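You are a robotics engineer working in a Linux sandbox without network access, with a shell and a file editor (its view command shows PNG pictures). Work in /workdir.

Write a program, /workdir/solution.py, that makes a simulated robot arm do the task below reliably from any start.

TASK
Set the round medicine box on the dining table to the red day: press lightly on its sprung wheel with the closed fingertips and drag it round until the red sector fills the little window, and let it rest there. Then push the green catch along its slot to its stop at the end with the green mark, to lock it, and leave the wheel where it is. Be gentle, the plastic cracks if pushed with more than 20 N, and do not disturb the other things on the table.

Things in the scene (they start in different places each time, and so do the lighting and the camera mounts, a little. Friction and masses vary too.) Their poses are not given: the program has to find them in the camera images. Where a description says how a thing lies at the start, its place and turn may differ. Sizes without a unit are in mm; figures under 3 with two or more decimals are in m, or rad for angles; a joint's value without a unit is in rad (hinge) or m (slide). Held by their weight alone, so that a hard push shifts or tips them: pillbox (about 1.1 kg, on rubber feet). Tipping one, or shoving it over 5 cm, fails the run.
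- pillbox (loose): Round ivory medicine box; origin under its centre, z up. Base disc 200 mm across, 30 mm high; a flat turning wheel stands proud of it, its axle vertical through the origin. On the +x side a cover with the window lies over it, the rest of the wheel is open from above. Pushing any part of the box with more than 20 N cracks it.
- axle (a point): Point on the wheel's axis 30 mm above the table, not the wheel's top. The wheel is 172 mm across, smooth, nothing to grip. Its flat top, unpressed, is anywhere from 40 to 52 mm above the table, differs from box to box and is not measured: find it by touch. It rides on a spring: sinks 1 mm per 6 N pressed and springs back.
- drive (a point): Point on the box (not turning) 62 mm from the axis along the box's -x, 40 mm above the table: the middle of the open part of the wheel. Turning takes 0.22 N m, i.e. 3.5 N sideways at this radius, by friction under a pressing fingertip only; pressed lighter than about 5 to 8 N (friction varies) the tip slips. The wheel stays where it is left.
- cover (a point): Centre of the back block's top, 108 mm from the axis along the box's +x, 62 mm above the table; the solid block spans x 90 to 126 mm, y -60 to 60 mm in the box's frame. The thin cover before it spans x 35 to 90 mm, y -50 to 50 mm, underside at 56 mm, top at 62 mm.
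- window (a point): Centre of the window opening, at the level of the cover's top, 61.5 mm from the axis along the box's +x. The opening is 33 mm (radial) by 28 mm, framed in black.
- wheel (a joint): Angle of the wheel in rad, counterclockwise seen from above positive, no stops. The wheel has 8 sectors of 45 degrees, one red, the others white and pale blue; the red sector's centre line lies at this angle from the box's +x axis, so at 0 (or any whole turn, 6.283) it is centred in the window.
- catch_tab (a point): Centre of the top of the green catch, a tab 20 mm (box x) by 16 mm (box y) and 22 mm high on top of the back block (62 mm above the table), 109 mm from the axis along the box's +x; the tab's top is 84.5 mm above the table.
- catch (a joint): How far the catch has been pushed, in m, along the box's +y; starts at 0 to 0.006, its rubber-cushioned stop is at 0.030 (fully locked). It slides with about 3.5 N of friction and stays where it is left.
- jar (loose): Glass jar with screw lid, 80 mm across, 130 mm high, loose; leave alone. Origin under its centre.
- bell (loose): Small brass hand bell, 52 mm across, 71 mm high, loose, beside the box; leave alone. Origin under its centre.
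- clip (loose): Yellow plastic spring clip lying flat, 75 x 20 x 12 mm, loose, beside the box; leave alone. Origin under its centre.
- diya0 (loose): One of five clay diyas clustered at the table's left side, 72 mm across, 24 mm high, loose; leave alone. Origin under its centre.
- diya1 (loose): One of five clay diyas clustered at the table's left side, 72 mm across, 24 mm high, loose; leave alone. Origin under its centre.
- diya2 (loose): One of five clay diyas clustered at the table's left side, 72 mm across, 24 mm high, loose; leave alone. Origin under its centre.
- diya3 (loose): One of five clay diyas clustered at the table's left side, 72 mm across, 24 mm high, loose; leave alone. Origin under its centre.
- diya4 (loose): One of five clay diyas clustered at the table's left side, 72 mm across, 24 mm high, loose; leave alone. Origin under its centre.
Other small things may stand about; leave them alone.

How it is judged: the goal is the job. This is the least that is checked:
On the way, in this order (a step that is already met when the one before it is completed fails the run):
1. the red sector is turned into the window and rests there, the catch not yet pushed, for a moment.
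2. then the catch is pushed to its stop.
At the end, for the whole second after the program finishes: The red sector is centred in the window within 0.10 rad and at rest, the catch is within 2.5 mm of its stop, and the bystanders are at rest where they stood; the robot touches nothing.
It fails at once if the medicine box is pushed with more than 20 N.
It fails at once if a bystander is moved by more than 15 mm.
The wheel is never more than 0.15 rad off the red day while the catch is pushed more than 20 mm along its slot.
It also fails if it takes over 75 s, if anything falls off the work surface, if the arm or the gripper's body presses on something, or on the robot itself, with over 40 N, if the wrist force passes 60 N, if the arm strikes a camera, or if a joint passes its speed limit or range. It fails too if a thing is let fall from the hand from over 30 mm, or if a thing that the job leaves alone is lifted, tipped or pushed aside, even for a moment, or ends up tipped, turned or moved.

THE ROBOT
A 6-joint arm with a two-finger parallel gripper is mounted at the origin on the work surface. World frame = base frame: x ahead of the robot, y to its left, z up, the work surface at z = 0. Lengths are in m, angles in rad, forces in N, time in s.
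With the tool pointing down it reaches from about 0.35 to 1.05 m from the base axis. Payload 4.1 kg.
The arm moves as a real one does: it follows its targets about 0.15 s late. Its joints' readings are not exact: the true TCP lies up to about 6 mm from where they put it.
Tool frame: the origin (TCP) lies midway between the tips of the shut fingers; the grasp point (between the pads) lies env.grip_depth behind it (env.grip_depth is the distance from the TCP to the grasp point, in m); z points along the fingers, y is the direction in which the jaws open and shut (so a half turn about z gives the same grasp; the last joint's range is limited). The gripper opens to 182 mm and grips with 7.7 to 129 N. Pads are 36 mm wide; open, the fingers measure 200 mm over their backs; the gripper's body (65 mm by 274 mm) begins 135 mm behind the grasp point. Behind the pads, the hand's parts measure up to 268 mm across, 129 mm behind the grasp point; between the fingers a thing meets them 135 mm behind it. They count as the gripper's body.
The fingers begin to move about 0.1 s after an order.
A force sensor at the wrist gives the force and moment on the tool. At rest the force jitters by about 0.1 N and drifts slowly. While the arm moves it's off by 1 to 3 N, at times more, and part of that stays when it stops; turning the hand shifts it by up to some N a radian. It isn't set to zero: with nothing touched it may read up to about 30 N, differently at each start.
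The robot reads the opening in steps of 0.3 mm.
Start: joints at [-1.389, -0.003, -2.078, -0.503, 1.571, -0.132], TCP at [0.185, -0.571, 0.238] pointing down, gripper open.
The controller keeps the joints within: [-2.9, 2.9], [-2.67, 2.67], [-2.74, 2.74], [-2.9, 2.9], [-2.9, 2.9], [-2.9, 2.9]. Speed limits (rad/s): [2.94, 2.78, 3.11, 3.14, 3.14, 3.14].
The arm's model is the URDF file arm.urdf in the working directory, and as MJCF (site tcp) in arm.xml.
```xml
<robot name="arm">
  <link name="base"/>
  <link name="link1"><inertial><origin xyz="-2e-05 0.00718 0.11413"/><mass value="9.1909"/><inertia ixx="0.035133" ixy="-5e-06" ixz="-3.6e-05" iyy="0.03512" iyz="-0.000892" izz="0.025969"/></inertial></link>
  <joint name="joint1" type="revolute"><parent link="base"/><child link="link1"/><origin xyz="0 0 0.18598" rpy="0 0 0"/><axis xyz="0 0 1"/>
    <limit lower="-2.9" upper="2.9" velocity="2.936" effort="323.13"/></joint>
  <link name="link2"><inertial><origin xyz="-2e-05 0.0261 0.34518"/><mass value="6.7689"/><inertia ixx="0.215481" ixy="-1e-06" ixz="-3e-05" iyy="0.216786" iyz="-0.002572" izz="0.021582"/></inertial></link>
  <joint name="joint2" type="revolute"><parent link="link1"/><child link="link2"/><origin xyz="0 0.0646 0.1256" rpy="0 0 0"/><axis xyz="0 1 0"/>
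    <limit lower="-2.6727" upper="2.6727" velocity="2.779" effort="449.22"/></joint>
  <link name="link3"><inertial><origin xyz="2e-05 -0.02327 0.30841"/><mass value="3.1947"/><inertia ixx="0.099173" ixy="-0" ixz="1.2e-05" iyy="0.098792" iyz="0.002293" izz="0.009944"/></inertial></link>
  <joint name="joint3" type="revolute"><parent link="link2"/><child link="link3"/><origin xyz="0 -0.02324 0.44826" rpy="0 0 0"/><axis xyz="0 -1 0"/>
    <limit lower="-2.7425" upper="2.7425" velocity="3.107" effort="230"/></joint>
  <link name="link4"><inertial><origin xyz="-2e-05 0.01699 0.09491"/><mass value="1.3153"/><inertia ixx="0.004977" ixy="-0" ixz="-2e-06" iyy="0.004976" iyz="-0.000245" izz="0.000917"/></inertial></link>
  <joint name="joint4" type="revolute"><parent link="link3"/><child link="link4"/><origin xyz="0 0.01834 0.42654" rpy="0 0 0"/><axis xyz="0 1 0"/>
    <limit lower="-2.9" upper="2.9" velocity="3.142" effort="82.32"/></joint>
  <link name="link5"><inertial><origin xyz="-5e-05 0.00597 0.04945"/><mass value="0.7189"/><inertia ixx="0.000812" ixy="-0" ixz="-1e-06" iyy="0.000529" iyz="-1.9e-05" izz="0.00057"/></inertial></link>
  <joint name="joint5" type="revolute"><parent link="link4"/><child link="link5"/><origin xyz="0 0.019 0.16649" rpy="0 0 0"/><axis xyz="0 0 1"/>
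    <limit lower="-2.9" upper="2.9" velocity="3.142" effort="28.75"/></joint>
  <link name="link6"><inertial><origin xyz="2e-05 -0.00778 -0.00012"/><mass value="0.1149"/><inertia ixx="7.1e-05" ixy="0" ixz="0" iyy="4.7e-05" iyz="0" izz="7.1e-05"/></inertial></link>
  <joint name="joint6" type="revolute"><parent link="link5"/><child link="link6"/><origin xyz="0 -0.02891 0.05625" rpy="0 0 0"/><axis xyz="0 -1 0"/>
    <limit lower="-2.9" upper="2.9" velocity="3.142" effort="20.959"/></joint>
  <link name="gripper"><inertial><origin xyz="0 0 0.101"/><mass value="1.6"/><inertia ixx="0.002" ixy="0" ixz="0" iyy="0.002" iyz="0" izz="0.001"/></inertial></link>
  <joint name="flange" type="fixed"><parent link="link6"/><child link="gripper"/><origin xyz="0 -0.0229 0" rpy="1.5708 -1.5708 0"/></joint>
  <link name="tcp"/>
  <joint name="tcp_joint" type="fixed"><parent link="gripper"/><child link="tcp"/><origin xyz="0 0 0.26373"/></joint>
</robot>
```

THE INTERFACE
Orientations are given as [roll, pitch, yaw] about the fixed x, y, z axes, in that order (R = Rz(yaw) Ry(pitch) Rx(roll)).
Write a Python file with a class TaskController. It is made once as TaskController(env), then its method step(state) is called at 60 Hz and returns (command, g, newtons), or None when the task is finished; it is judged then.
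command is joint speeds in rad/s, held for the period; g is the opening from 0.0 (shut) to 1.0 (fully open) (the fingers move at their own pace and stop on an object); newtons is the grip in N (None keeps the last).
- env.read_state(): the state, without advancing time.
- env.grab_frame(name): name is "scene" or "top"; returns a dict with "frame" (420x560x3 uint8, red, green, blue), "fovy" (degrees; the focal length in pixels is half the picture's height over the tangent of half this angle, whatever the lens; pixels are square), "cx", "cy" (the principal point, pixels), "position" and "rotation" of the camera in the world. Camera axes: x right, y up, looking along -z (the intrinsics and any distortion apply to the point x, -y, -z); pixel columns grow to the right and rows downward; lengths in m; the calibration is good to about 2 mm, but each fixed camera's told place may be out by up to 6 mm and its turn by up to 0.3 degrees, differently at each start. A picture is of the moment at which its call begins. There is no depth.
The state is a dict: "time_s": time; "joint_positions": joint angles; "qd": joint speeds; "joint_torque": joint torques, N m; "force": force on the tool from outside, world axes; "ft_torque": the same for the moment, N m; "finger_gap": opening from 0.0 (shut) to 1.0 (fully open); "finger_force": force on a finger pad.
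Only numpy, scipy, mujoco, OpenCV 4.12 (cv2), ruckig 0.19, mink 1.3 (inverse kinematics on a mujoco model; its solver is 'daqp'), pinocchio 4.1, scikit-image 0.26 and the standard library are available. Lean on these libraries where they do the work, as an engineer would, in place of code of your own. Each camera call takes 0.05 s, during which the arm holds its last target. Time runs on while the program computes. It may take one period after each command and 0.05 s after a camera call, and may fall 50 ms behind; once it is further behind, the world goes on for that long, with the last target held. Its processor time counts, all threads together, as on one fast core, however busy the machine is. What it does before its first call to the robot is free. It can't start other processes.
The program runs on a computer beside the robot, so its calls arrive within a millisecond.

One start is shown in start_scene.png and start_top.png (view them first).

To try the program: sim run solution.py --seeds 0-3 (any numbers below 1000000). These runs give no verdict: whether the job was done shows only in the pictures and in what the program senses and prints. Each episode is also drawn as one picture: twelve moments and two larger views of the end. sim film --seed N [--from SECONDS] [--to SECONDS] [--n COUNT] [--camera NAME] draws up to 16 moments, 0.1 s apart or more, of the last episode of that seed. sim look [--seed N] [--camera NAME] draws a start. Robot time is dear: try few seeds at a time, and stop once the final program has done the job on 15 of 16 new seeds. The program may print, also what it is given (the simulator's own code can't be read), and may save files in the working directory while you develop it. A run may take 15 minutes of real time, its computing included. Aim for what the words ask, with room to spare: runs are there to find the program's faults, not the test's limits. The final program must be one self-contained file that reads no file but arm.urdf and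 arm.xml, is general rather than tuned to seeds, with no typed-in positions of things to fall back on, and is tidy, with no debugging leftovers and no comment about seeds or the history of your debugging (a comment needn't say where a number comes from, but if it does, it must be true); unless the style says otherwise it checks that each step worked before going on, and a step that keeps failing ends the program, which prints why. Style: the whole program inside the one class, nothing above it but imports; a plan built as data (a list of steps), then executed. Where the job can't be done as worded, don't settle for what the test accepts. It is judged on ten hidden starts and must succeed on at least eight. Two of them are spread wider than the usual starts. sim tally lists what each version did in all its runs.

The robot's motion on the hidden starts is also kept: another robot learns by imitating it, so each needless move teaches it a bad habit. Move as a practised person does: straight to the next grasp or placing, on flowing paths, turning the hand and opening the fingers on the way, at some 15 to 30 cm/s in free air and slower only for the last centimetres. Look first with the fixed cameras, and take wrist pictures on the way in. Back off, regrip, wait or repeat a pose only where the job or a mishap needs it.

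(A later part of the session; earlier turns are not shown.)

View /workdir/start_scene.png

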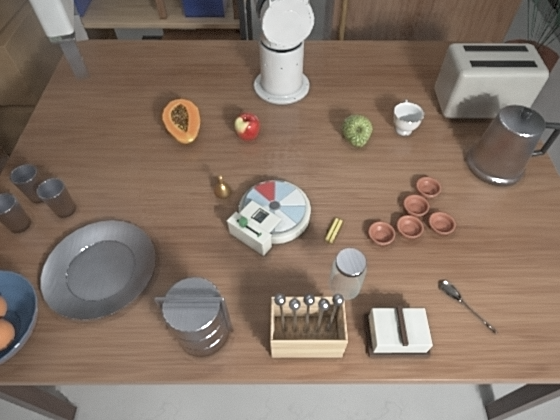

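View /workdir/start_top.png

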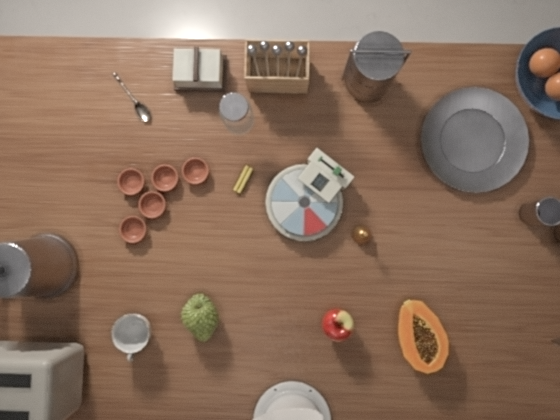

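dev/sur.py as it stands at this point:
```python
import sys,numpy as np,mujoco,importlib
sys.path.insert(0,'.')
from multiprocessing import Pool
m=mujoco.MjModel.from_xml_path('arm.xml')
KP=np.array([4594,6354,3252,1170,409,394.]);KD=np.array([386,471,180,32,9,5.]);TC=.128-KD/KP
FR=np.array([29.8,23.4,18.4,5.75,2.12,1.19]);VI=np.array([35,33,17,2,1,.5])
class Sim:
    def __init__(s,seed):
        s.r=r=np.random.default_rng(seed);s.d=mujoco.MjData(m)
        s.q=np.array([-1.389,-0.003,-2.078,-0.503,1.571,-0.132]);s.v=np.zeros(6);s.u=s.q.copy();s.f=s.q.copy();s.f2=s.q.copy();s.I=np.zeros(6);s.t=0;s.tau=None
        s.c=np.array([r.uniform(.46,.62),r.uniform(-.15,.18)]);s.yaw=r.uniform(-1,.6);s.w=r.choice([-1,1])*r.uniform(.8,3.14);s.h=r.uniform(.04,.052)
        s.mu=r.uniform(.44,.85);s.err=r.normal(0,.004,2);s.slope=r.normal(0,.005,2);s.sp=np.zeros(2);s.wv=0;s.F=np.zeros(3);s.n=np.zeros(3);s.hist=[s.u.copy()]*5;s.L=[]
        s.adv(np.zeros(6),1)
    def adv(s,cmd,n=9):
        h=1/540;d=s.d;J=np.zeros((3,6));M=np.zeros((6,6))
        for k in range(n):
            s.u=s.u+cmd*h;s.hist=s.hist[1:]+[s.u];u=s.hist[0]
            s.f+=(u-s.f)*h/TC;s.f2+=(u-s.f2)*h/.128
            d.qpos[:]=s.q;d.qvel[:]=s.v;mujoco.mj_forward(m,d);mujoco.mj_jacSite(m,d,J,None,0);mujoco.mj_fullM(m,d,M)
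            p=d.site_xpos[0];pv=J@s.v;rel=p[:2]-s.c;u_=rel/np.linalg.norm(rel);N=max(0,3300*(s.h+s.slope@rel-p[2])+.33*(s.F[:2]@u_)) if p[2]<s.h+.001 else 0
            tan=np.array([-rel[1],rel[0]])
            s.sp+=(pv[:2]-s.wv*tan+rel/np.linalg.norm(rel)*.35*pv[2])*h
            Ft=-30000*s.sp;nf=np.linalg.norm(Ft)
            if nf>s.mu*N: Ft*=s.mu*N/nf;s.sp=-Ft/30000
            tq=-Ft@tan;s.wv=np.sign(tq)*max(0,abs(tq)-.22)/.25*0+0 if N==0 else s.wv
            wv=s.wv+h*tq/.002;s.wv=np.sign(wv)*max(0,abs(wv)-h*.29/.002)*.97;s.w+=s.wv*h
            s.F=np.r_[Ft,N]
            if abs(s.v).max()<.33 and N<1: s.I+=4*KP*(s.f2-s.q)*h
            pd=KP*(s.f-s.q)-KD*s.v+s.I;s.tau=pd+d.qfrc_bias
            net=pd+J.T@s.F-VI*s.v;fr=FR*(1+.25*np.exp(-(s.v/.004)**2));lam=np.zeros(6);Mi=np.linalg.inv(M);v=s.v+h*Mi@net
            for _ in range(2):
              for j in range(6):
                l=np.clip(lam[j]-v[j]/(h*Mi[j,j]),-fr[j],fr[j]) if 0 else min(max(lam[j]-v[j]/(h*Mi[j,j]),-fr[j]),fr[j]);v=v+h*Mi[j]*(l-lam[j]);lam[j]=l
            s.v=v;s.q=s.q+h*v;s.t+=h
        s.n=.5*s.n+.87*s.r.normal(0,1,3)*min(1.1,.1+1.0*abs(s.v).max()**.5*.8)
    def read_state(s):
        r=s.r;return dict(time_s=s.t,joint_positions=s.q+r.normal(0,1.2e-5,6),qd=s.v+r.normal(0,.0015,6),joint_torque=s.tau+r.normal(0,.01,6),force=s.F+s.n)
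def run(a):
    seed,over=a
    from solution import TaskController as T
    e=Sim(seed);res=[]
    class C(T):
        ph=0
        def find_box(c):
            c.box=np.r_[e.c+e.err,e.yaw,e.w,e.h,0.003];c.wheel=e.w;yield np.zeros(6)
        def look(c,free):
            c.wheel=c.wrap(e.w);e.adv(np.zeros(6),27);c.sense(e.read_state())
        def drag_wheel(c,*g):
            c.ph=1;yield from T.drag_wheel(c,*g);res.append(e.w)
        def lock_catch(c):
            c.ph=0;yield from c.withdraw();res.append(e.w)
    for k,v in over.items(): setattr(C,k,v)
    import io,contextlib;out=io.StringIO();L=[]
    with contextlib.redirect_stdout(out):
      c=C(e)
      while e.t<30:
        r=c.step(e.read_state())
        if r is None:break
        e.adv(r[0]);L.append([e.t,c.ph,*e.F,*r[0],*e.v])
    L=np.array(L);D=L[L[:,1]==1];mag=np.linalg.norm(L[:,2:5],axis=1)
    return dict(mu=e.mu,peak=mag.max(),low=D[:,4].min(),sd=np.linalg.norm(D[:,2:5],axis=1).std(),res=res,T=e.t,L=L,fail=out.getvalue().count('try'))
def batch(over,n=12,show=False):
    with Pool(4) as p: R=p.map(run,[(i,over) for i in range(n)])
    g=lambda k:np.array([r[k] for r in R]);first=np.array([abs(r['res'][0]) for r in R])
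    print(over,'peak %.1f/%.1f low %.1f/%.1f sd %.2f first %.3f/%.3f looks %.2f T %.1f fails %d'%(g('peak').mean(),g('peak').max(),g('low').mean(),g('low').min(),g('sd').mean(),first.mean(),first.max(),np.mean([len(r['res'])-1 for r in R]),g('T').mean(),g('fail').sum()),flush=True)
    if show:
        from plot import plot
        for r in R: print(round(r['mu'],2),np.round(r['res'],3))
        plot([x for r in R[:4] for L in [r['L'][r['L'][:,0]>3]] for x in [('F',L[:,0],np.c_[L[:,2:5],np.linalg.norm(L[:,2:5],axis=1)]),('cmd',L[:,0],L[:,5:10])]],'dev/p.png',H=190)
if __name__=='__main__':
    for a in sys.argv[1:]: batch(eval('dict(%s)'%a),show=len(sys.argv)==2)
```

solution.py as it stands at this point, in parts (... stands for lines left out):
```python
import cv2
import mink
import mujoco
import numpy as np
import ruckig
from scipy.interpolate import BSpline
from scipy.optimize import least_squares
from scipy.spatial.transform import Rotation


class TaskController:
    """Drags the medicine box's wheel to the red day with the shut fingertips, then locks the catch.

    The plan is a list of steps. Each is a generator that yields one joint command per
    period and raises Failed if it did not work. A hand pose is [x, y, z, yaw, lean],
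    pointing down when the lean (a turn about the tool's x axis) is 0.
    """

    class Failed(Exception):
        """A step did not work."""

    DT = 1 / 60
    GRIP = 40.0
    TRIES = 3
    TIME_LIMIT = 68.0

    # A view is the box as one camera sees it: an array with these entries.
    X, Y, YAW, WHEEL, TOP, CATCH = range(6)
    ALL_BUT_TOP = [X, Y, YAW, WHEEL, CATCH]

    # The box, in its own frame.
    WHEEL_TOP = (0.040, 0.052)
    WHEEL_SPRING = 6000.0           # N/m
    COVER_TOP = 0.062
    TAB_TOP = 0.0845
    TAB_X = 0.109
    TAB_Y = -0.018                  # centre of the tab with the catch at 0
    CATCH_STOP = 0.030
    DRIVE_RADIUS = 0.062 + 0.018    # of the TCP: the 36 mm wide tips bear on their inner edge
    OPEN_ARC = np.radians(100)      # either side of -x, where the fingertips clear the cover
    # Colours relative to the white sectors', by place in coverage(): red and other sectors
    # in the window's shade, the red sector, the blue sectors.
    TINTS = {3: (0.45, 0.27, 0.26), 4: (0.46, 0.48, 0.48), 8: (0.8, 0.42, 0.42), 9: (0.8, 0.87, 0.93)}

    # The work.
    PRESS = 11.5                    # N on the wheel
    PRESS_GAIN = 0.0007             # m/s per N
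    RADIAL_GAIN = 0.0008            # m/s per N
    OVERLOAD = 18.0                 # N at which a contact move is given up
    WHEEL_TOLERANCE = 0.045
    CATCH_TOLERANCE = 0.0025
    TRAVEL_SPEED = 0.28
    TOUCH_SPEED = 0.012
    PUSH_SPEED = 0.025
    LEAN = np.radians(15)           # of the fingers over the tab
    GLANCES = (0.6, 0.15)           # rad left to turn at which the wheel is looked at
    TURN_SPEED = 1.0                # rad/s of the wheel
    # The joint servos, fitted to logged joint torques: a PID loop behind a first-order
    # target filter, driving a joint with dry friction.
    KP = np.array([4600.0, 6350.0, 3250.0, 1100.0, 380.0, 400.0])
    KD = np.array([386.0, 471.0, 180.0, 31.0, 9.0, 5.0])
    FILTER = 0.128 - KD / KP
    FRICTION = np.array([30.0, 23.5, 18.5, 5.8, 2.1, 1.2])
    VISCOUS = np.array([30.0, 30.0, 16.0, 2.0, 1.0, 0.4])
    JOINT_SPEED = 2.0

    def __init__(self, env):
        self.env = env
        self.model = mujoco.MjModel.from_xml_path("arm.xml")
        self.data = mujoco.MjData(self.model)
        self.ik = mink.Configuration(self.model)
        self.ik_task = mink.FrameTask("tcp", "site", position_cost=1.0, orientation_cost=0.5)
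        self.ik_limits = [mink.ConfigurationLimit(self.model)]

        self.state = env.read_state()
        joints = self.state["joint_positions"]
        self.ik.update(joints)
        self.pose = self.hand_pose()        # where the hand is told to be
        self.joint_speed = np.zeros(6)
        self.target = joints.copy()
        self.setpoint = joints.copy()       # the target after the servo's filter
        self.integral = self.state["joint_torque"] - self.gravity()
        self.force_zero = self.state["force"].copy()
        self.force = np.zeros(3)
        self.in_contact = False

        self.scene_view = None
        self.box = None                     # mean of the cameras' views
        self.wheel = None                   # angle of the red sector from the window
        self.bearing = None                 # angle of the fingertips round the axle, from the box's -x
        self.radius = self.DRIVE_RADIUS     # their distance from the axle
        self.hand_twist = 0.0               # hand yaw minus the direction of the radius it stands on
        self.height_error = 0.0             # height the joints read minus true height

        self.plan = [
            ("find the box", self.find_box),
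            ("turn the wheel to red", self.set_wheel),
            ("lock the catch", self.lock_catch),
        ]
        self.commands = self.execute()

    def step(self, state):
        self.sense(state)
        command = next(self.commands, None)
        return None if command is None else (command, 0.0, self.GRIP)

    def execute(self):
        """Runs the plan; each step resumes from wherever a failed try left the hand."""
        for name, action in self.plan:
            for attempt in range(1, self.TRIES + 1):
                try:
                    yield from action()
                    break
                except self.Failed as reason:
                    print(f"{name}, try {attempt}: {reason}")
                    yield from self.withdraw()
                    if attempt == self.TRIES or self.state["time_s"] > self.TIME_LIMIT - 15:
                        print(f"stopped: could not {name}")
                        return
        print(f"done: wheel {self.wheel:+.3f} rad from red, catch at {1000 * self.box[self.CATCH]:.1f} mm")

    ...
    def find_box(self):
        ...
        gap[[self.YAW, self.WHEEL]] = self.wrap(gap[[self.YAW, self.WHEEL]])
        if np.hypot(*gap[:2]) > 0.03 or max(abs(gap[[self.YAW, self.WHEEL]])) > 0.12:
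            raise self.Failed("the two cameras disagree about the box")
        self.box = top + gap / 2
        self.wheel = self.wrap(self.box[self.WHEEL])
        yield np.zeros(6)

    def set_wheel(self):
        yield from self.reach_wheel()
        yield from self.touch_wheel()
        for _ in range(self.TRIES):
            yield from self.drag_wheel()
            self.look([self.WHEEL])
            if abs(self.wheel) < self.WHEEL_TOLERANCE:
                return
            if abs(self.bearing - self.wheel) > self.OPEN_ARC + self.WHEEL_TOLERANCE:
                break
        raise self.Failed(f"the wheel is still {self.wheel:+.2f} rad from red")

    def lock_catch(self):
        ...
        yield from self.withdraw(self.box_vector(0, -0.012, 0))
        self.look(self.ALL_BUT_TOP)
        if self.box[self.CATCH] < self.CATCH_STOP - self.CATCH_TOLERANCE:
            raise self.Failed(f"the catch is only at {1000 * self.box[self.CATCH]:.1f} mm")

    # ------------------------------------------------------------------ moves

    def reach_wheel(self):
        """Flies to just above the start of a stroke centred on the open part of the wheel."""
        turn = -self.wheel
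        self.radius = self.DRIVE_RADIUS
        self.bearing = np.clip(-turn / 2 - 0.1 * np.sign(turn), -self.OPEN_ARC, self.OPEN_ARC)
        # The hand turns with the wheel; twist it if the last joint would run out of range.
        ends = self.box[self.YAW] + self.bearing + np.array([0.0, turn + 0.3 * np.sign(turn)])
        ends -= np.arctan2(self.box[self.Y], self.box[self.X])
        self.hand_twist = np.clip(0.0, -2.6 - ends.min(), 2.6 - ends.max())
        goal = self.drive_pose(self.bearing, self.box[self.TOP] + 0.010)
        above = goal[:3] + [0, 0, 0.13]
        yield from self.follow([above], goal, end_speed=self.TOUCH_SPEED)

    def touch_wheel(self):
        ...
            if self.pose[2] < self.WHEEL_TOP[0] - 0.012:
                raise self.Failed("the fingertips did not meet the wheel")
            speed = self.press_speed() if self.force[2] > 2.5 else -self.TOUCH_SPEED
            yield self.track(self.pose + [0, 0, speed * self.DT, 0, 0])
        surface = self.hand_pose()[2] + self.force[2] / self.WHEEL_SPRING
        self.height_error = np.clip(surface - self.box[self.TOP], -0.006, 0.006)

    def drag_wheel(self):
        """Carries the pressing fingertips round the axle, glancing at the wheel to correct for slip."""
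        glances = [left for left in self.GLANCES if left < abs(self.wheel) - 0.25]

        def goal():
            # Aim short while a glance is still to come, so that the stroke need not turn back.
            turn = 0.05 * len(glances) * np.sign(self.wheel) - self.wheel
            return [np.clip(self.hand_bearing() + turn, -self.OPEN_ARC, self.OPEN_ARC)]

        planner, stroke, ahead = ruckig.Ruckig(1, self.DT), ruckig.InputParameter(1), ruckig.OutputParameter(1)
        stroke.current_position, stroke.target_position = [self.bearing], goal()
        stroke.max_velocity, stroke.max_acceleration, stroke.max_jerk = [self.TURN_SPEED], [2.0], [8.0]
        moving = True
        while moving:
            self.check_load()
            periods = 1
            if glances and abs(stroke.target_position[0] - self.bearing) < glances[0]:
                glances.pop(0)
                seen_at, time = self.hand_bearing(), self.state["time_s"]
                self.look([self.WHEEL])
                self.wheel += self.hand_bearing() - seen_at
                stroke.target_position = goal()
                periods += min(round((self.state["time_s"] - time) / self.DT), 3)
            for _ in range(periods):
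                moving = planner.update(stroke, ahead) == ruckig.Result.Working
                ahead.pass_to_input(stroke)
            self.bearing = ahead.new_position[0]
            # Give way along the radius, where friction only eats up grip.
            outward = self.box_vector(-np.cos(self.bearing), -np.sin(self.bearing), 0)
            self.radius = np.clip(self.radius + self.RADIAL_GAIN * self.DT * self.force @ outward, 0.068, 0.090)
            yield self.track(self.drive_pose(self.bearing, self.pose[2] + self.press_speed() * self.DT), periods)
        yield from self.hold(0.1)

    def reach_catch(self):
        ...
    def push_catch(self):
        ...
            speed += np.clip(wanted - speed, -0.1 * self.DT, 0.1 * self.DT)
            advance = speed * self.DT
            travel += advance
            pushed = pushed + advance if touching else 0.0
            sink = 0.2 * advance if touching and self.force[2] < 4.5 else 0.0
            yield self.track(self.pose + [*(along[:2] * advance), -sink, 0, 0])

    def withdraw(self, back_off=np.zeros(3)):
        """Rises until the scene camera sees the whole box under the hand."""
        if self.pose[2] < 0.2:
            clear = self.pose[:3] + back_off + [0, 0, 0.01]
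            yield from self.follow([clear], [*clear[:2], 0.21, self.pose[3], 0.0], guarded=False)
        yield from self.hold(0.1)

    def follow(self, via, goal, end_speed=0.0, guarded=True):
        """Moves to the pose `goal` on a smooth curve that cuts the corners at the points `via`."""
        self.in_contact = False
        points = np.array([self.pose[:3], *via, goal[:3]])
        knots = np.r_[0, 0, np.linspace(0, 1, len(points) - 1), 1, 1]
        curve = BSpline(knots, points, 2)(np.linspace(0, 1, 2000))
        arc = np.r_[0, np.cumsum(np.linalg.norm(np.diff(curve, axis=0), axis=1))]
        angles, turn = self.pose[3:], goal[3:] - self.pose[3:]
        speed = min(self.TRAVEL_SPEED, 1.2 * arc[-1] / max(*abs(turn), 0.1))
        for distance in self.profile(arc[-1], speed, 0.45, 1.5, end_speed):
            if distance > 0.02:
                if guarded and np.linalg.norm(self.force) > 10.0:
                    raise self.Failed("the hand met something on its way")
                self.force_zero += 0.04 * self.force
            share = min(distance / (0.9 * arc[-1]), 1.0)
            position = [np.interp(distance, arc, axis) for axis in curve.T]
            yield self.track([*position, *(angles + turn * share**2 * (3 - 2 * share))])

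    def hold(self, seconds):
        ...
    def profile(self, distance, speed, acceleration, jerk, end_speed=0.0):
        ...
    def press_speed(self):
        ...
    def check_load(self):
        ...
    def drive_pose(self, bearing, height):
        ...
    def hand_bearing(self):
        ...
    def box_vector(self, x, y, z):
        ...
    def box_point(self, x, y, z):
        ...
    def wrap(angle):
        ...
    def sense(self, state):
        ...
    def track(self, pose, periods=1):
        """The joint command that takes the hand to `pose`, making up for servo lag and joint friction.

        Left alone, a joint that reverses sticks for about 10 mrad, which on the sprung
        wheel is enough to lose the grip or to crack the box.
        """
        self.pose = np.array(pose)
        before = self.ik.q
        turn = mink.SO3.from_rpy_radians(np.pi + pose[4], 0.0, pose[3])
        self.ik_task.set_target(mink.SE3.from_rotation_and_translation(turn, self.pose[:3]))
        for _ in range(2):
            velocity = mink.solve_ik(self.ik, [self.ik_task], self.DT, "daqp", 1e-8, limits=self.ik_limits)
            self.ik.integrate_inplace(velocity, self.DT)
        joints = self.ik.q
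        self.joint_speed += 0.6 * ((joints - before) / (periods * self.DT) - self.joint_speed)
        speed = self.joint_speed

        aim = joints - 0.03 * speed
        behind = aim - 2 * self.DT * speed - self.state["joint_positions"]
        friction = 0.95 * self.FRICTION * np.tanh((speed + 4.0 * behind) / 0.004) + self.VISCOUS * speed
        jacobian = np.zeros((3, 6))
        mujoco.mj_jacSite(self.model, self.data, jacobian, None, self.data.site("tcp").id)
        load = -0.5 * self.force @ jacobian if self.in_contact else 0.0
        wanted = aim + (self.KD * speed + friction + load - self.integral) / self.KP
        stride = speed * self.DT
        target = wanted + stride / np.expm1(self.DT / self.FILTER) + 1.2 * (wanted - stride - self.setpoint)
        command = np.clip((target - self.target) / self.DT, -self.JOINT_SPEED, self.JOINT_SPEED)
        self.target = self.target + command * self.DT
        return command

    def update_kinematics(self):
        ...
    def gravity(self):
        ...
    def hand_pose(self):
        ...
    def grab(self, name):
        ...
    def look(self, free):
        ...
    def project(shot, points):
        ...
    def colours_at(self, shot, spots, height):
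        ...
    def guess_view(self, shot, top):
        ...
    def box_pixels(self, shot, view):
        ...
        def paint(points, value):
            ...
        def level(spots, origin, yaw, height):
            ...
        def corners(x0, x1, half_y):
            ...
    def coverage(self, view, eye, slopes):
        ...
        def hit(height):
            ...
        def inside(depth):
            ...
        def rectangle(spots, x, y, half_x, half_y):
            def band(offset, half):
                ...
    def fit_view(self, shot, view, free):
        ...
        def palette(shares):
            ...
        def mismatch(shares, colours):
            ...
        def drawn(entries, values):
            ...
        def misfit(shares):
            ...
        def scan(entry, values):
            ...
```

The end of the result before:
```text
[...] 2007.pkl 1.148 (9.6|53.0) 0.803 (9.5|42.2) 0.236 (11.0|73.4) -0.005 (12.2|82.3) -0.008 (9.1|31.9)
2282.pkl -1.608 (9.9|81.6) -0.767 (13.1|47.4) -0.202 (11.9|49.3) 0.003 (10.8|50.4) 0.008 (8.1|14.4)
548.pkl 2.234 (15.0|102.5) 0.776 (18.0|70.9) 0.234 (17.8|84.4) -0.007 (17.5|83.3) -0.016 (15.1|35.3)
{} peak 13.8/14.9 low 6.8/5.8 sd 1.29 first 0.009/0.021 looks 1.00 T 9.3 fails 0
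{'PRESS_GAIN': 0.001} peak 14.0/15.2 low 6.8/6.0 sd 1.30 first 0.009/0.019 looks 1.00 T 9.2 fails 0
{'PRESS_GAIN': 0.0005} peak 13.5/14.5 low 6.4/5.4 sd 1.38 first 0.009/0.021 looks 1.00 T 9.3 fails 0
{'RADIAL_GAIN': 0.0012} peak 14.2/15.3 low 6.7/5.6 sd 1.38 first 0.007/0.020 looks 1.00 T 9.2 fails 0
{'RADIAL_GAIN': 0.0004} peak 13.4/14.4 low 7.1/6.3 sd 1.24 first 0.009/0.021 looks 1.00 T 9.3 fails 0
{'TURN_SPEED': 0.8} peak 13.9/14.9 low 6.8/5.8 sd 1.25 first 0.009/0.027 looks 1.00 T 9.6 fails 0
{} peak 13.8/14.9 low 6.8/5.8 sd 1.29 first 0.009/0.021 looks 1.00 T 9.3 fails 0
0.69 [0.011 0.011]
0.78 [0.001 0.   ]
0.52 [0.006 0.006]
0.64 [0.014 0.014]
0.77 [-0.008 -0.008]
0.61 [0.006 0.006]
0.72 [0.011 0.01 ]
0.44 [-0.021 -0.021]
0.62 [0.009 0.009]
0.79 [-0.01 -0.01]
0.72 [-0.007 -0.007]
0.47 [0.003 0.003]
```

```bash
cd /workdir; python3 - <<'E'
s=open('solution.py').read()
def rep(a,b):
    global s
    assert a in s,a
    s=s.replace(a,b)
def cut(a,b,new):
    global s
    i=s.index(a);j=s.index(b,i);s=s[:i]+new+s[j:]
rep('''    The plan is a list of steps. Each is a generator that yields one joint command per
    period and raises Failed if it did not work. A hand pose is [x, y, z, yaw, lean],
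    pointing down when the lean (a turn about the tool's x axis) is 0.''','''    The plan is a list of steps, each a list of actions. An action yields one joint command per
    period and raises Failed if it did not work. A hand pose is [x, y, z, yaw, lean]; the hand
    points down when the lean (a turn about the tool's x axis) is 0.''')
rep("    TRIES = 3\n    TIME_LIMIT = 68.0\n","    LAST_RETRY = 55.0               # s, after which a failed step is not tried again\n")
rep("CATCH_TOLERANCE = 0.0025","CATCH_TOLERANCE = 0.002")
rep("RADIAL_GAIN = 0.0008","RADIAL_GAIN = 0.0007")
rep("JOINT_SPEED = 2.0","JOINT_SPEED = 2.3\n    CORRECTION = 0.3                # rad/s that the compensation may add to a joint's speed")
rep("        command = np.clip((target - self.target) / self.DT, -self.JOINT_SPEED, self.JOINT_SPEED)\n",'''        limit = periods * (self.CORRECTION + 0.5 * abs(speed))
        command = speed + np.clip((target - self.target) / self.DT - speed, -limit, limit)
        command = np.clip(command, -self.JOINT_SPEED, self.JOINT_SPEED)
''')
rep("# rad/s that the compensation may add to a joint's speed","# rad/s that the compensation may add for a joint at rest")
rep("1.2 * arc[-1]","1.1 * arc[-1]")
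cut("        self.plan = [","        self.commands",'''        self.plan = [
            # (what to do, tries, actions)
            ("find the box", 3, [self.find_box]),
            ("turn the wheel to red", 3, [self.reach_wheel, self.touch_wheel, self.turn_wheel]),
            ("lock the catch", 3, [self.reach_catch, self.push_catch, self.leave_catch]),
            ("leave the wheel on red", 1, [self.check_wheel]),
        ]
''')
cut('        """Runs the plan','        print(f"done','''        """Runs the plan. After a failed try the hand rises and the box is measured afresh."""
        for name, tries, actions in self.plan:
            for attempt in range(1, tries + 1):
                try:
                    if attempt > 1 and self.box is not None:
                        self.look(self.ALL_BUT_TOP)
                    for action in actions:
                        yield from action()
                    break
                except self.Failed as reason:
                    print(f"{name}, try {attempt}: {reason}")
                    yield from self.withdraw()
                    if attempt == tries or self.state["time_s"] > self.LAST_RETRY:
                        print(f"stopped: could not {name}")
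                        return
''')
rep("-- steps\n","-- actions\n")
cut("    def set_wheel","    def reach_wheel","")
rep("    def drag_wheel(self):",'''    def turn_wheel(self):
        """Drags the wheel to red and checks it at rest, still pressing in case it needs more."""
        for _ in range(3):
            yield from self.drag_wheel()
            self.look([self.WHEEL])
            if abs(self.wheel) < self.WHEEL_TOLERANCE:
                return
            if abs(self.bearing - self.wheel) > self.OPEN_ARC + self.WHEEL_TOLERANCE:
                break
        raise self.Failed(f"the wheel is still {self.wheel:+.2f} rad from red")

    def drag_wheel(self):''')
rep("    def withdraw(self, back_off=np.zeros(3)):",'''    def leave_catch(self):
        """Lifts away from the tab and checks that it stands at its stop."""
        yield from self.withdraw(self.box_vector(0, -0.012, 0))
        self.look(self.ALL_BUT_TOP)
        if self.box[self.CATCH] < self.CATCH_STOP - self.CATCH_TOLERANCE:
            raise self.Failed(f"the catch is only at {1000 * self.box[self.CATCH]:.1f} mm")

    def check_wheel(self):
        if abs(self.wheel) > 2 * self.WHEEL_TOLERANCE:
            raise self.Failed(f"the wheel has moved to {self.wheel:+.2f} rad from red")
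        yield self.track(self.pose)

    # ------------------------------------------------------------------ moves

    def withdraw(self, back_off=(0.0, 0.0, 0.0)):''')
rep("self.hand_twist = np.clip(0.0, -2.6","self.hand_twist = np.clip(-np.pi * np.round(ends.mean() / np.pi), -2.6")
open('solution.py','w').write(s)
s=open('dev/sur.py').read()
rep("def lock_catch(c):","def push_catch(c): yield from ()\n        def leave_catch(c): yield from ()\n        def reach_catch(c):")
open('dev/sur.py','w').write(s)
E
export OMP_NUM_THREADS=1 OPENBLAS_NUM_THREADS=1; python3 dev/sur.py "" "CORRECTION=.15" "CORRECTION=3"; cat solution.py
```

```text
{} peak 13.8/14.9 low 6.9/6.2 sd 1.31 first 0.010/0.023 looks 1.00 T 9.3 fails 0
{'CORRECTION': 0.15} peak 14.1/15.3 low 6.8/5.9 sd 1.36 first 0.011/0.039 looks 1.00 T 9.3 fails 0
{'CORRECTION': 3} peak 13.8/15.0 low 7.0/6.2 sd 1.30 first 0.009/0.021 looks 1.00 T 9.3 fails 0
import cv2
import mink
import mujoco
import numpy as np
import ruckig
from scipy.interpolate import BSpline
from scipy.optimize import least_squares
from scipy.spatial.transform import Rotation


class TaskController:
    """Drags the medicine box's wheel to the red day with the shut fingertips, then locks the catch.

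    The plan is a list of steps, each a list of actions. An action yields one joint command per
    period and raises Failed if it did not work. A hand pose is [x, y, z, yaw, lean]; the hand
    points down when the lean (a turn about the tool's x axis) is 0.
    """

    class Failed(Exception):
        """A step did not work."""

    DT = 1 / 60
    GRIP = 40.0
    LAST_RETRY = 55.0               # s, after which a failed step is not tried again

    # A view is the box as one camera sees it: an array with these entries.
    X, Y, YAW, WHEEL, TOP, CATCH = range(6)
    ALL_BUT_TOP = [X, Y, YAW, WHEEL, CATCH]

    # The box, in its own frame.
    WHEEL_TOP = (0.040, 0.052)
    WHEEL_SPRING = 6000.0           # N/m
    COVER_TOP = 0.062
    TAB_TOP = 0.0845
    TAB_X = 0.109
    TAB_Y = -0.018                  # centre of the tab with the catch at 0
    CATCH_STOP = 0.030
    DRIVE_RADIUS = 0.062 + 0.018    # of the TCP: the 36 mm wide tips bear on their inner edge
    OPEN_ARC = np.radians(100)      # either side of -x, where the fingertips clear the cover

    # Colours relative to the white sectors', by place in coverage(): red and other sectors
    # in the window's shade, the red sector, the blue sectors.
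    TINTS = {3: (0.45, 0.27, 0.26), 4: (0.46, 0.48, 0.48), 8: (0.8, 0.42, 0.42), 9: (0.8, 0.87, 0.93)}

    # The work.
    PRESS = 11.5                    # N on the wheel
    PRESS_GAIN = 0.0007             # m/s per N
    RADIAL_GAIN = 0.0007            # m/s per N
    OVERLOAD = 18.0                 # N at which a contact move is given up
    WHEEL_TOLERANCE = 0.045
    CATCH_TOLERANCE = 0.002
    TRAVEL_SPEED = 0.28
    TOUCH_SPEED = 0.012
    PUSH_SPEED = 0.025
    LEAN = np.radians(15)           # of the fingers over the tab
    GLANCES = (0.6, 0.15)           # rad left to turn at which the wheel is looked at
    TURN_SPEED = 1.0                # rad/s of the wheel

    # The joint servos, fitted to logged joint torques: a PID loop behind a first-order
    # target filter, driving a joint with dry friction.
    KP = np.array([4600.0, 6350.0, 3250.0, 1100.0, 380.0, 400.0])
    KD = np.array([386.0, 471.0, 180.0, 31.0, 9.0, 5.0])
    FILTER = 0.128 - KD / KP
    FRICTION = np.array([30.0, 23.5, 18.5, 5.8, 2.1, 1.2])
    VISCOUS = np.array([30.0, 30.0, 16.0, 2.0, 1.0, 0.4])
    JOINT_SPEED = 2.3
    CORRECTION = 0.3                # rad/s that the compensation may add for a joint at rest

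    def __init__(self, env):
        self.env = env
        self.model = mujoco.MjModel.from_xml_path("arm.xml")
        self.data = mujoco.MjData(self.model)
        self.ik = mink.Configuration(self.model)
        self.ik_task = mink.FrameTask("tcp", "site", position_cost=1.0, orientation_cost=0.5)
        self.ik_limits = [mink.ConfigurationLimit(self.model)]

        self.state = env.read_state()
        joints = self.state["joint_positions"]
        self.ik.update(joints)
        self.pose = self.hand_pose()        # where the hand is told to be
        self.joint_speed = np.zeros(6)
        self.target = joints.copy()
        self.setpoint = joints.copy()       # the target after the servo's filter
        self.integral = self.state["joint_torque"] - self.gravity()
        self.force_zero = self.state["force"].copy()
        self.force = np.zeros(3)
        self.in_contact = False

        self.scene_view = None
        self.box = None                     # mean of the cameras' views
        self.wheel = None                   # angle of the red sector from the window
        self.bearing = None                 # angle of the fingertips round the axle, from the box's -x
        self.radius = self.DRIVE_RADIUS     # their distance from the axle
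        self.hand_twist = 0.0               # hand yaw minus the direction of the radius it stands on
        self.height_error = 0.0             # height the joints read minus true height

        self.plan = [
            # (what to do, tries, actions)
            ("find the box", 3, [self.find_box]),
            ("turn the wheel to red", 3, [self.reach_wheel, self.touch_wheel, self.turn_wheel]),
            ("lock the catch", 3, [self.reach_catch, self.push_catch, self.leave_catch]),
            ("leave the wheel on red", 1, [self.check_wheel]),
        ]
        self.commands = self.execute()

    def step(self, state):
        self.sense(state)
        command = next(self.commands, None)
        return None if command is None else (command, 0.0, self.GRIP)

    def execute(self):
        """Runs the plan. After a failed try the hand rises and the box is measured afresh."""
        for name, tries, actions in self.plan:
            for attempt in range(1, tries + 1):
                try:
                    if attempt > 1 and self.box is not None:
                        self.look(self.ALL_BUT_TOP)
                    for action in actions:
                        yield from action()
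                    break
                except self.Failed as reason:
                    print(f"{name}, try {attempt}: {reason}")
                    yield from self.withdraw()
                    if attempt == tries or self.state["time_s"] > self.LAST_RETRY:
                        print(f"stopped: could not {name}")
                        return
        print(f"done: wheel {self.wheel:+.3f} rad from red, catch at {1000 * self.box[self.CATCH]:.1f} mm")

    # ------------------------------------------------------------------ actions

    def find_box(self):
        """Fits the box in both cameras; only the slanting one can tell the wheel's height."""
        slanting, overhead = self.grab("scene"), self.grab("top")
        guess = self.guess_view(slanting, np.mean(self.WHEEL_TOP))
        scene = self.scene_view = self.fit_view(slanting, guess, [*self.ALL_BUT_TOP, self.TOP])
        top = self.fit_view(overhead, self.guess_view(overhead, scene[self.TOP]), self.ALL_BUT_TOP)
        gap = scene - top
        gap[[self.YAW, self.WHEEL]] = self.wrap(gap[[self.YAW, self.WHEEL]])
        if np.hypot(*gap[:2]) > 0.03 or max(abs(gap[[self.YAW, self.WHEEL]])) > 0.12:
            raise self.Failed("the two cameras disagree about the box")
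        self.box = top + gap / 2
        self.wheel = self.wrap(self.box[self.WHEEL])
        yield np.zeros(6)

    def reach_wheel(self):
        """Flies to just above the start of a stroke centred on the open part of the wheel."""
        turn = -self.wheel
        self.radius = self.DRIVE_RADIUS
        self.bearing = np.clip(-turn / 2 - 0.1 * np.sign(turn), -self.OPEN_ARC, self.OPEN_ARC)
        # The hand turns with the wheel; twist it if the last joint would run out of range.
        ends = self.box[self.YAW] + self.bearing + np.array([0.0, turn + 0.3 * np.sign(turn)])
        ends -= np.arctan2(self.box[self.Y], self.box[self.X])
        self.hand_twist = np.clip(-np.pi * np.round(ends.mean() / np.pi), -2.6 - ends.min(), 2.6 - ends.max())
        goal = self.drive_pose(self.bearing, self.box[self.TOP] + 0.010)
        above = goal[:3] + [0, 0, 0.13]
        yield from self.follow([above], goal, end_speed=self.TOUCH_SPEED)

    def touch_wheel(self):
        """Sinks onto the wheel until it presses hard enough to drag it."""
        self.in_contact = True
        while np.linalg.norm(self.force) < self.PRESS - 3.0:
            if self.pose[2] < self.WHEEL_TOP[0] - 0.012:
                raise self.Failed("the fingertips did not meet the wheel")
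            speed = self.press_speed() if self.force[2] > 2.5 else -self.TOUCH_SPEED
            yield self.track(self.pose + [0, 0, speed * self.DT, 0, 0])
        surface = self.hand_pose()[2] + self.force[2] / self.WHEEL_SPRING
        self.height_error = np.clip(surface - self.box[self.TOP], -0.006, 0.006)

    def turn_wheel(self):
        """Drags the wheel to red and checks it at rest, still pressing in case it needs more."""
        for _ in range(3):
            yield from self.drag_wheel()
            self.look([self.WHEEL])
            if abs(self.wheel) < self.WHEEL_TOLERANCE:
                return
            if abs(self.bearing - self.wheel) > self.OPEN_ARC + self.WHEEL_TOLERANCE:
                break
        raise self.Failed(f"the wheel is still {self.wheel:+.2f} rad from red")

    def drag_wheel(self):
        """Carries the pressing fingertips round the axle, glancing at the wheel to correct for slip."""
        glances = [left for left in self.GLANCES if left < abs(self.wheel) - 0.25]

        def goal():
            # Aim short while a glance is still to come, so that the stroke need not turn back.
            turn = 0.05 * len(glances) * np.sign(self.wheel) - self.wheel
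            return [np.clip(self.hand_bearing() + turn, -self.OPEN_ARC, self.OPEN_ARC)]

        planner, stroke, ahead = ruckig.Ruckig(1, self.DT), ruckig.InputParameter(1), ruckig.OutputParameter(1)
        stroke.current_position, stroke.target_position = [self.bearing], goal()
        stroke.max_velocity, stroke.max_acceleration, stroke.max_jerk = [self.TURN_SPEED], [2.0], [8.0]
        moving = True
        while moving:
            self.check_load()
            periods = 1
            if glances and abs(stroke.target_position[0] - self.bearing) < glances[0]:
                glances.pop(0)
                seen_at, time = self.hand_bearing(), self.state["time_s"]
                self.look([self.WHEEL])
                self.wheel += self.hand_bearing() - seen_at
                stroke.target_position = goal()
                periods += min(round((self.state["time_s"] - time) / self.DT), 3)
            for _ in range(periods):
                moving = planner.update(stroke, ahead) == ruckig.Result.Working
                ahead.pass_to_input(stroke)
            self.bearing = ahead.new_position[0]
            # Give way along the radius, where friction only eats up grip.
            outward = self.box_vector(-np.cos(self.bearing), -np.sin(self.bearing), 0)
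            self.radius = np.clip(self.radius + self.RADIAL_GAIN * self.DT * self.force @ outward, 0.068, 0.090)
            yield self.track(self.drive_pose(self.bearing, self.pose[2] + self.press_speed() * self.DT), periods)
        yield from self.hold(0.1)

    def reach_catch(self):
        """Arches over the cover and comes down behind the tab, leaning over it and moving along the slot."""
        behind = self.TAB_Y + self.box[self.CATCH] - 0.033
        entry = self.box_point(self.TAB_X, behind, self.TAB_TOP - 0.008 + self.height_error)
        lead_in = entry - self.box_vector(0, 0.012, 0)
        height = self.TAB_TOP + 0.04
        via = [[*self.pose[:2], max(height, self.pose[2])], [*lead_in[:2], height], lead_in]
        yaw = self.wrap(2 * self.box[self.YAW]) / 2
        lean = -self.LEAN * np.cos(yaw - self.box[self.YAW])
        yield from self.follow(via, [*entry, yaw, lean], end_speed=self.PUSH_SPEED)

    def push_catch(self):
        """Pushes the tab along its slot, slowing before the stop, until the stop is felt.

        A level push can slide the box before it slides the catch. So the leaning fingers
        also sink along the tab's edge, which presses the box on to its feet.
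        """
        along = self.box_vector(0, 1, 0)
        stroke = self.CATCH_STOP - self.box[self.CATCH]
        speed, travel, pushed, sliding = self.PUSH_SPEED, 0.0, 0.0, []
        while pushed < stroke + 0.002:
            self.check_load()
            if travel - pushed > 0.035:
                raise self.Failed("the fingertips did not meet the catch")
            load = -self.force @ along
            touching = load > 1.8 or pushed > 0.005
            if touching and pushed < stroke - 0.004:
                sliding.append(load)
            elif touching and load > np.median(sliding or [3.5]) + 1.8:
                return
            if load > 8.0:
                return
            wanted = np.clip(4.0 * (stroke - pushed - 0.001), 0.006, self.PUSH_SPEED)
            speed += np.clip(wanted - speed, -0.1 * self.DT, 0.1 * self.DT)
            advance = speed * self.DT
            travel += advance
            pushed = pushed + advance if touching else 0.0
            sink = 0.2 * advance if touching and self.force[2] < 4.5 else 0.0
            yield self.track(self.pose + [*(along[:2] * advance), -sink, 0, 0])

    def leave_catch(self):
        """Lifts away from the tab and checks that it stands at its stop."""
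        yield from self.withdraw(self.box_vector(0, -0.012, 0))
        self.look(self.ALL_BUT_TOP)
        if self.box[self.CATCH] < self.CATCH_STOP - self.CATCH_TOLERANCE:
            raise self.Failed(f"the catch is only at {1000 * self.box[self.CATCH]:.1f} mm")

    def check_wheel(self):
        if abs(self.wheel) > 2 * self.WHEEL_TOLERANCE:
            raise self.Failed(f"the wheel has moved to {self.wheel:+.2f} rad from red")
        yield self.track(self.pose)

    # ------------------------------------------------------------------ moves

    def withdraw(self, back_off=(0.0, 0.0, 0.0)):
        """Rises until the scene camera sees the whole box under the hand."""
        if self.pose[2] < 0.2:
            clear = self.pose[:3] + back_off + [0, 0, 0.01]
            yield from self.follow([clear], [*clear[:2], 0.21, self.pose[3], 0.0], guarded=False)
        yield from self.hold(0.1)

    def follow(self, via, goal, end_speed=0.0, guarded=True):
        """Moves to the pose `goal` on a smooth curve that cuts the corners at the points `via`."""
        self.in_contact = False
        points = np.array([self.pose[:3], *via, goal[:3]])
        knots = np.r_[0, 0, np.linspace(0, 1, len(points) - 1), 1, 1]
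        curve = BSpline(knots, points, 2)(np.linspace(0, 1, 2000))
        arc = np.r_[0, np.cumsum(np.linalg.norm(np.diff(curve, axis=0), axis=1))]
        angles, turn = self.pose[3:], goal[3:] - self.pose[3:]
        speed = min(self.TRAVEL_SPEED, 1.1 * arc[-1] / max(*abs(turn), 0.1))
        for distance in self.profile(arc[-1], speed, 0.45, 1.5, end_speed):
            if distance > 0.02:
                if guarded and np.linalg.norm(self.force) > 10.0:
                    raise self.Failed("the hand met something on its way")
                self.force_zero += 0.04 * self.force
            share = min(distance / (0.9 * arc[-1]), 1.0)
            position = [np.interp(distance, arc, axis) for axis in curve.T]
            yield self.track([*position, *(angles + turn * share**2 * (3 - 2 * share))])

    def hold(self, seconds):
        for _ in range(round(seconds / self.DT)):
            yield self.track(self.pose)

    def profile(self, distance, speed, acceleration, jerk, end_speed=0.0):
        """Jerk-limited positions from 0 to `distance`, one per period."""
        move, path = ruckig.InputParameter(1), ruckig.Trajectory(1)
        move.target_position, move.target_velocity = [distance], [end_speed]
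        move.max_velocity, move.max_acceleration, move.max_jerk = [speed], [acceleration], [jerk]
        ruckig.Ruckig(1).calculate(move, path)
        times = np.linspace(0, path.duration, int(path.duration / self.DT) + 2)
        return [path.at_time(t)[0][0] for t in times[1:]]

    def press_speed(self):
        """The upward speed that steers the force on the wheel, friction included, towards PRESS."""
        return self.PRESS_GAIN * (np.linalg.norm(self.force) - self.PRESS)

    def check_load(self):
        load = np.linalg.norm(self.force)
        if load > self.OVERLOAD:
            raise self.Failed(f"the force on the box rose to {load:.0f} N")

    def drive_pose(self, bearing, height):
        spot = self.box_point(-self.radius * np.cos(bearing), -self.radius * np.sin(bearing), height)
        return np.array([*spot, self.box[self.YAW] + bearing + self.hand_twist, 0.0])

    def hand_bearing(self):
        inward = self.box_point(0, 0, 0) - self.hand_pose()[:3]
        return self.wrap(np.arctan2(inward[1], inward[0]) - self.box[self.YAW])

    def box_vector(self, x, y, z):
        return Rotation.from_euler("z", self.box[self.YAW]).apply([x, y, z])

    def box_point(self, x, y, z):
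        return self.box_vector(x, y, z) + [self.box[self.X], self.box[self.Y], 0]

    @staticmethod
    def wrap(angle):
        return (angle + np.pi) % (2 * np.pi) - np.pi

    # ------------------------------------------------------------------ arm

    def sense(self, state):
        """Filters the wrist force and estimates the servos' set points and integral torques."""
        elapsed = state["time_s"] - self.state["time_s"]
        self.state = state
        self.force += 0.5 * (state["force"] - self.force_zero - self.force)
        gap = self.target - self.setpoint
        acting = self.target - gap * np.exp(-max(elapsed - self.DT, 0) / self.FILTER)
        self.setpoint = self.target - gap * np.exp(-elapsed / self.FILTER)
        feedback = self.KP * (acting - state["joint_positions"]) - self.KD * state["qd"]
        self.integral += 0.5 * (state["joint_torque"] - self.gravity() - feedback - self.integral)

    def track(self, pose, periods=1):
        """The joint command that takes the hand to `pose`, making up for servo lag and joint friction.

        Left alone, a joint that reverses sticks for about 10 mrad, which on the sprung
        wheel is enough to lose the grip or to crack the box.
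        """
        self.pose = np.array(pose)
        before = self.ik.q
        turn = mink.SO3.from_rpy_radians(np.pi + pose[4], 0.0, pose[3])
        self.ik_task.set_target(mink.SE3.from_rotation_and_translation(turn, self.pose[:3]))
        for _ in range(2):
            velocity = mink.solve_ik(self.ik, [self.ik_task], self.DT, "daqp", 1e-8, limits=self.ik_limits)
            self.ik.integrate_inplace(velocity, self.DT)
        joints = self.ik.q
        self.joint_speed += 0.6 * ((joints - before) / (periods * self.DT) - self.joint_speed)
        speed = self.joint_speed

        aim = joints - 0.03 * speed
        behind = aim - 2 * self.DT * speed - self.state["joint_positions"]
        friction = 0.95 * self.FRICTION * np.tanh((speed + 4.0 * behind) / 0.004) + self.VISCOUS * speed
        jacobian = np.zeros((3, 6))
        mujoco.mj_jacSite(self.model, self.data, jacobian, None, self.data.site("tcp").id)
        load = -0.5 * self.force @ jacobian if self.in_contact else 0.0
        wanted = aim + (self.KD * speed + friction + load - self.integral) / self.KP
        stride = speed * self.DT
        target = wanted + stride / np.expm1(self.DT / self.FILTER) + 1.2 * (wanted - stride - self.setpoint)
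        limit = periods * (self.CORRECTION + 0.5 * abs(speed))
        command = speed + np.clip((target - self.target) / self.DT - speed, -limit, limit)
        command = np.clip(command, -self.JOINT_SPEED, self.JOINT_SPEED)
        self.target = self.target + command * self.DT
        return command

    def update_kinematics(self):
        self.data.qpos[:] = self.state["joint_positions"]
        mujoco.mj_forward(self.model, self.data)

    def gravity(self):
        self.update_kinematics()
        return self.data.qfrc_bias.copy()

    def hand_pose(self):
        self.update_kinematics()
        tcp = self.data.site("tcp")
        return np.array([*tcp.xpos, np.arctan2(tcp.xmat[3], tcp.xmat[0]), np.arcsin(-tcp.xmat[7])])

    # ------------------------------------------------------------------ vision

    def grab(self, name):
        shot = self.env.grab_frame(name)
        shot["axes"] = Rotation.from_euler("xyz", shot["rotation"]).as_matrix()
        shot["focal"] = len(shot["frame"]) / 2 / np.tan(np.radians(shot["fovy"]) / 2)
        return shot

    def look(self, free):
        """Measures the entries `free` of the box again with the scene camera, past the hand."""
        sink = np.zeros(6)
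        if self.in_contact:
            sink[self.TOP] = self.force[2] / self.WHEEL_SPRING
        view = self.fit_view(self.grab("scene"), self.scene_view - sink, free) + sink
        self.box[:3] += (view - self.scene_view)[:3]
        self.scene_view = view
        self.wheel = self.wrap(view[self.WHEEL])
        if self.CATCH in free:
            self.box[self.CATCH] = view[self.CATCH]
        self.sense(self.env.read_state())

    @staticmethod
    def project(shot, points):
        local = (points - shot["position"]) @ shot["axes"]
        pixels = shot["focal"] * local[..., :2] / local[..., 2:] * [-1, 1] + [shot["cx"], shot["cy"]]
        return pixels.astype(np.float32)

    def colours_at(self, shot, spots, height):
        """Colours of a 2-D array of points x + iy on a level plane."""
        pixels = self.project(shot, np.dstack([spots.real, spots.imag, np.full(spots.shape, height)]))
        return cv2.remap(shot["frame"], pixels, None, cv2.INTER_LINEAR).astype(np.float32)

    def guess_view(self, shot, top):
        """Finds the wheel as a dark hub among four pale blue sectors, and the yaw from the green tab."""
        cell = 0.004
        table = np.arange(0.25, 1.05, cell) + 1j * np.arange(-0.55, 0.55, cell)[:, None]
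        image = self.colours_at(shot, table, top)
        pale = image.min(axis=2)
        blue = np.clip((image[..., 2] - image[..., 0]) / (image.sum(axis=2) + 1), 0, 0.06) * pale
        offsets = cell * (np.arange(-20, 21) + 1j * np.arange(-20, 21)[:, None])
        radius = abs(offsets)
        hub, collar = radius < 0.011, (radius > 0.017) & (radius < 0.033)
        sectors = (radius > 0.02) * (radius < 0.08) * np.exp(4j * np.angle(offsets))
        score = cv2.filter2D(pale, -1, collar / collar.sum() - hub / hub.sum())
        score *= np.hypot(cv2.filter2D(blue, -1, sectors.real), cv2.filter2D(blue, -1, sectors.imag))
        centre = table.flat[score.argmax()]

        yaws = np.linspace(-np.pi, np.pi, 180, endpoint=False)
        tab = (self.TAB_X + np.linspace(-0.008, 0.008, 5) + 1j * (self.TAB_Y + np.linspace(-0.003, 0.009, 5)[:, None]))
        image = self.colours_at(shot, centre + np.exp(1j * yaws)[:, None] * tab.ravel(), self.TAB_TOP - 0.008)
        green = (image[..., 1] - image[..., ::2].max(axis=2)).mean(axis=1)
        if green.max() < 10:
            raise self.Failed("no wheel with a green catch beside it is in sight")
        return np.array([centre.real, centre.imag, yaws[green.argmax()], 0.0, top, 0.003])

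    def box_pixels(self, shot, view):
        """Colours and sight lines of the pixels on the wheel and the cover that the hand does not hide."""
        shown = np.zeros(shot["frame"].shape[:2], np.uint8)

        def paint(points, value):
            outline = cv2.convexHull(self.project(shot, np.array(points)))
            cv2.fillConvexPoly(shown, np.round(outline * 16).astype(np.int32), value, shift=4)

        def level(spots, origin, yaw, height):
            spots = complex(*origin) + np.exp(1j * yaw) * np.array(spots)
            return [[spot.real, spot.imag, height] for spot in spots]

        def corners(x0, x1, half_y):
            return [complex(x, y) for x in (x0, x1) for y in (-half_y, half_y)]

        box = view[:2], view[self.YAW]
        paint(level(0.078 * np.exp(1j * np.linspace(0, 2 * np.pi, 32)), *box, view[self.TOP]), 1)
        paint(level(corners(0.035, 0.095, 0.044), *box, self.COVER_TOP), 1)
        paint(level(corners(0.095, 0.120, 0.052), *box, self.COVER_TOP), 1)
        tcp = self.data.site("tcp")
        for half_x, half_y, depths in ((0.028, 0.024, (0.008, -0.14)), (0.04, 0.145, (-0.138, -0.27))):
            block = [[spot.real, spot.imag, z] for spot in corners(-half_x, half_x, half_y) for z in depths]
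            paint(tcp.xpos + block @ tcp.xmat.reshape(3, 3).T, 0)
        rows, columns = np.nonzero(shown)
        if len(rows) < 600:
            raise self.Failed("too little of the box is in sight")
        rays = np.c_[columns - shot["cx"], shot["cy"] - rows, np.full(len(rows), -shot["focal"])] @ shot["axes"].T
        return shot["frame"][rows, columns] + 5.0, (rays[:, 0] + 1j * rays[:, 1]) / rays[:, 2]

    def coverage(self, view, eye, slopes):
        """Draws the box: how much of each pixel each of its differently coloured parts covers."""
        def hit(height):
            return (complex(*(eye - view[:3])[:2]) + (height - eye[2]) * slopes) * np.exp(-1j * view[self.YAW])

        def inside(depth):
            return np.clip(0.5 + depth / 0.004, 0, 1)

        def rectangle(spots, x, y, half_x, half_y):
            def band(offset, half):
                return inside(offset + half) - inside(offset - half)
            return band(spots.real - x, half_x) * band(spots.imag - y, half_y)

        lid, disc = hit(self.COVER_TOP), hit(view[self.TOP])
        tab_heights = np.linspace(self.COVER_TOP, self.TAB_TOP, 4)
        tab = [rectangle(hit(z), self.TAB_X, self.TAB_Y + view[self.CATCH], 0.010, 0.008) for z in tab_heights]
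        radius, angle = abs(disc), abs(np.angle(disc * np.exp(-1j * view[self.WHEEL])))
        window, red = rectangle(lid, 0.0615, 0.0, 0.0165, 0.014), inside((np.pi / 8 - angle) * radius)
        front_to_back = [
            np.max(tab, axis=0),
            rectangle(lid, self.TAB_X, 0.036, 0.007, 0.002),                        # green mark
            rectangle(lid, self.TAB_X, 0.0, 0.003, 0.038),                          # slot
            window * red,
            window,
            rectangle(lid, 0.0615, 0.0, 0.019, 0.0165),                             # window frame
            np.maximum(rectangle(lid, 0.085, 0, 0.05, 0.05), inside(lid.real - 0.09)),  # cover and block
            inside(0.014 - radius),                                                 # hub
            red,
            inside((np.pi / 8 - abs(angle % (np.pi / 2) - np.pi / 4)) * radius),    # blue sectors
            1.0,                                                                    # white sectors
        ]
        shares, left = [], np.ones(len(slopes))
        for part in front_to_back:
            shares.append(left * part)
            left = left - shares[-1]
        return np.array(shares).T

    def fit_view(self, shot, view, free):
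        """Adjusts the entries `free` of a view until the drawn box matches the picture."""
        view = view.copy()
        eye = np.asarray(shot["position"])
        # Brightness counts for less than hue, so that shadows hardly matter.
        channels = np.array([[0.12, 0.12, 0.12], [0.6, -0.6, 0.0], [-0.5, -0.5, 1.0]]).T
        scale = np.array([0.001, 0.001, 0.015, 0.02, 0.002, 0.002])[free]

        def palette(shares):
            return np.linalg.solve(shares.T @ shares + 1e-3 * np.eye(shares.shape[1]), shares.T @ seen)

        def mismatch(shares, colours):
            return (np.log(seen / np.maximum(shares @ colours, 5.0)) @ channels).ravel()

        def drawn(entries, values):
            trial = view.copy()
            trial[entries] = values
            return self.coverage(trial, eye, slopes)

        def misfit(shares):
            # With free colours, a hidden red sector would fit as well a quarter turn away.
            colours = palette(shares)
            for part, tint in self.TINTS.items():
                colours[part] = colours[-1] * tint
            return np.sum(mismatch(shares, colours) ** 2)

        def scan(entry, values):
            view[entry] = min(values, key=lambda value: misfit(drawn(entry, value)))

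        seen, slopes = (array[::3] for array in self.box_pixels(shot, view))
        scan(self.WHEEL, np.linspace(-np.pi, np.pi, 24, endpoint=False))
        if self.CATCH in free:
            scan(self.CATCH, np.linspace(0, self.CATCH_STOP, 6))
        for _ in range(2):
            seen, slopes = self.box_pixels(shot, view)
            colours, start = palette(self.coverage(view, eye, slopes)), view[free]
            fit = least_squares(lambda step: mismatch(drawn(free, start + (step - 1) * scale), colours),
                                np.ones(len(free)), loss="soft_l1", f_scale=0.03, diff_step=0.05, max_nfev=6, ftol=1e-3)
            view[free] = start + (fit.x - 1) * scale
        return view
```

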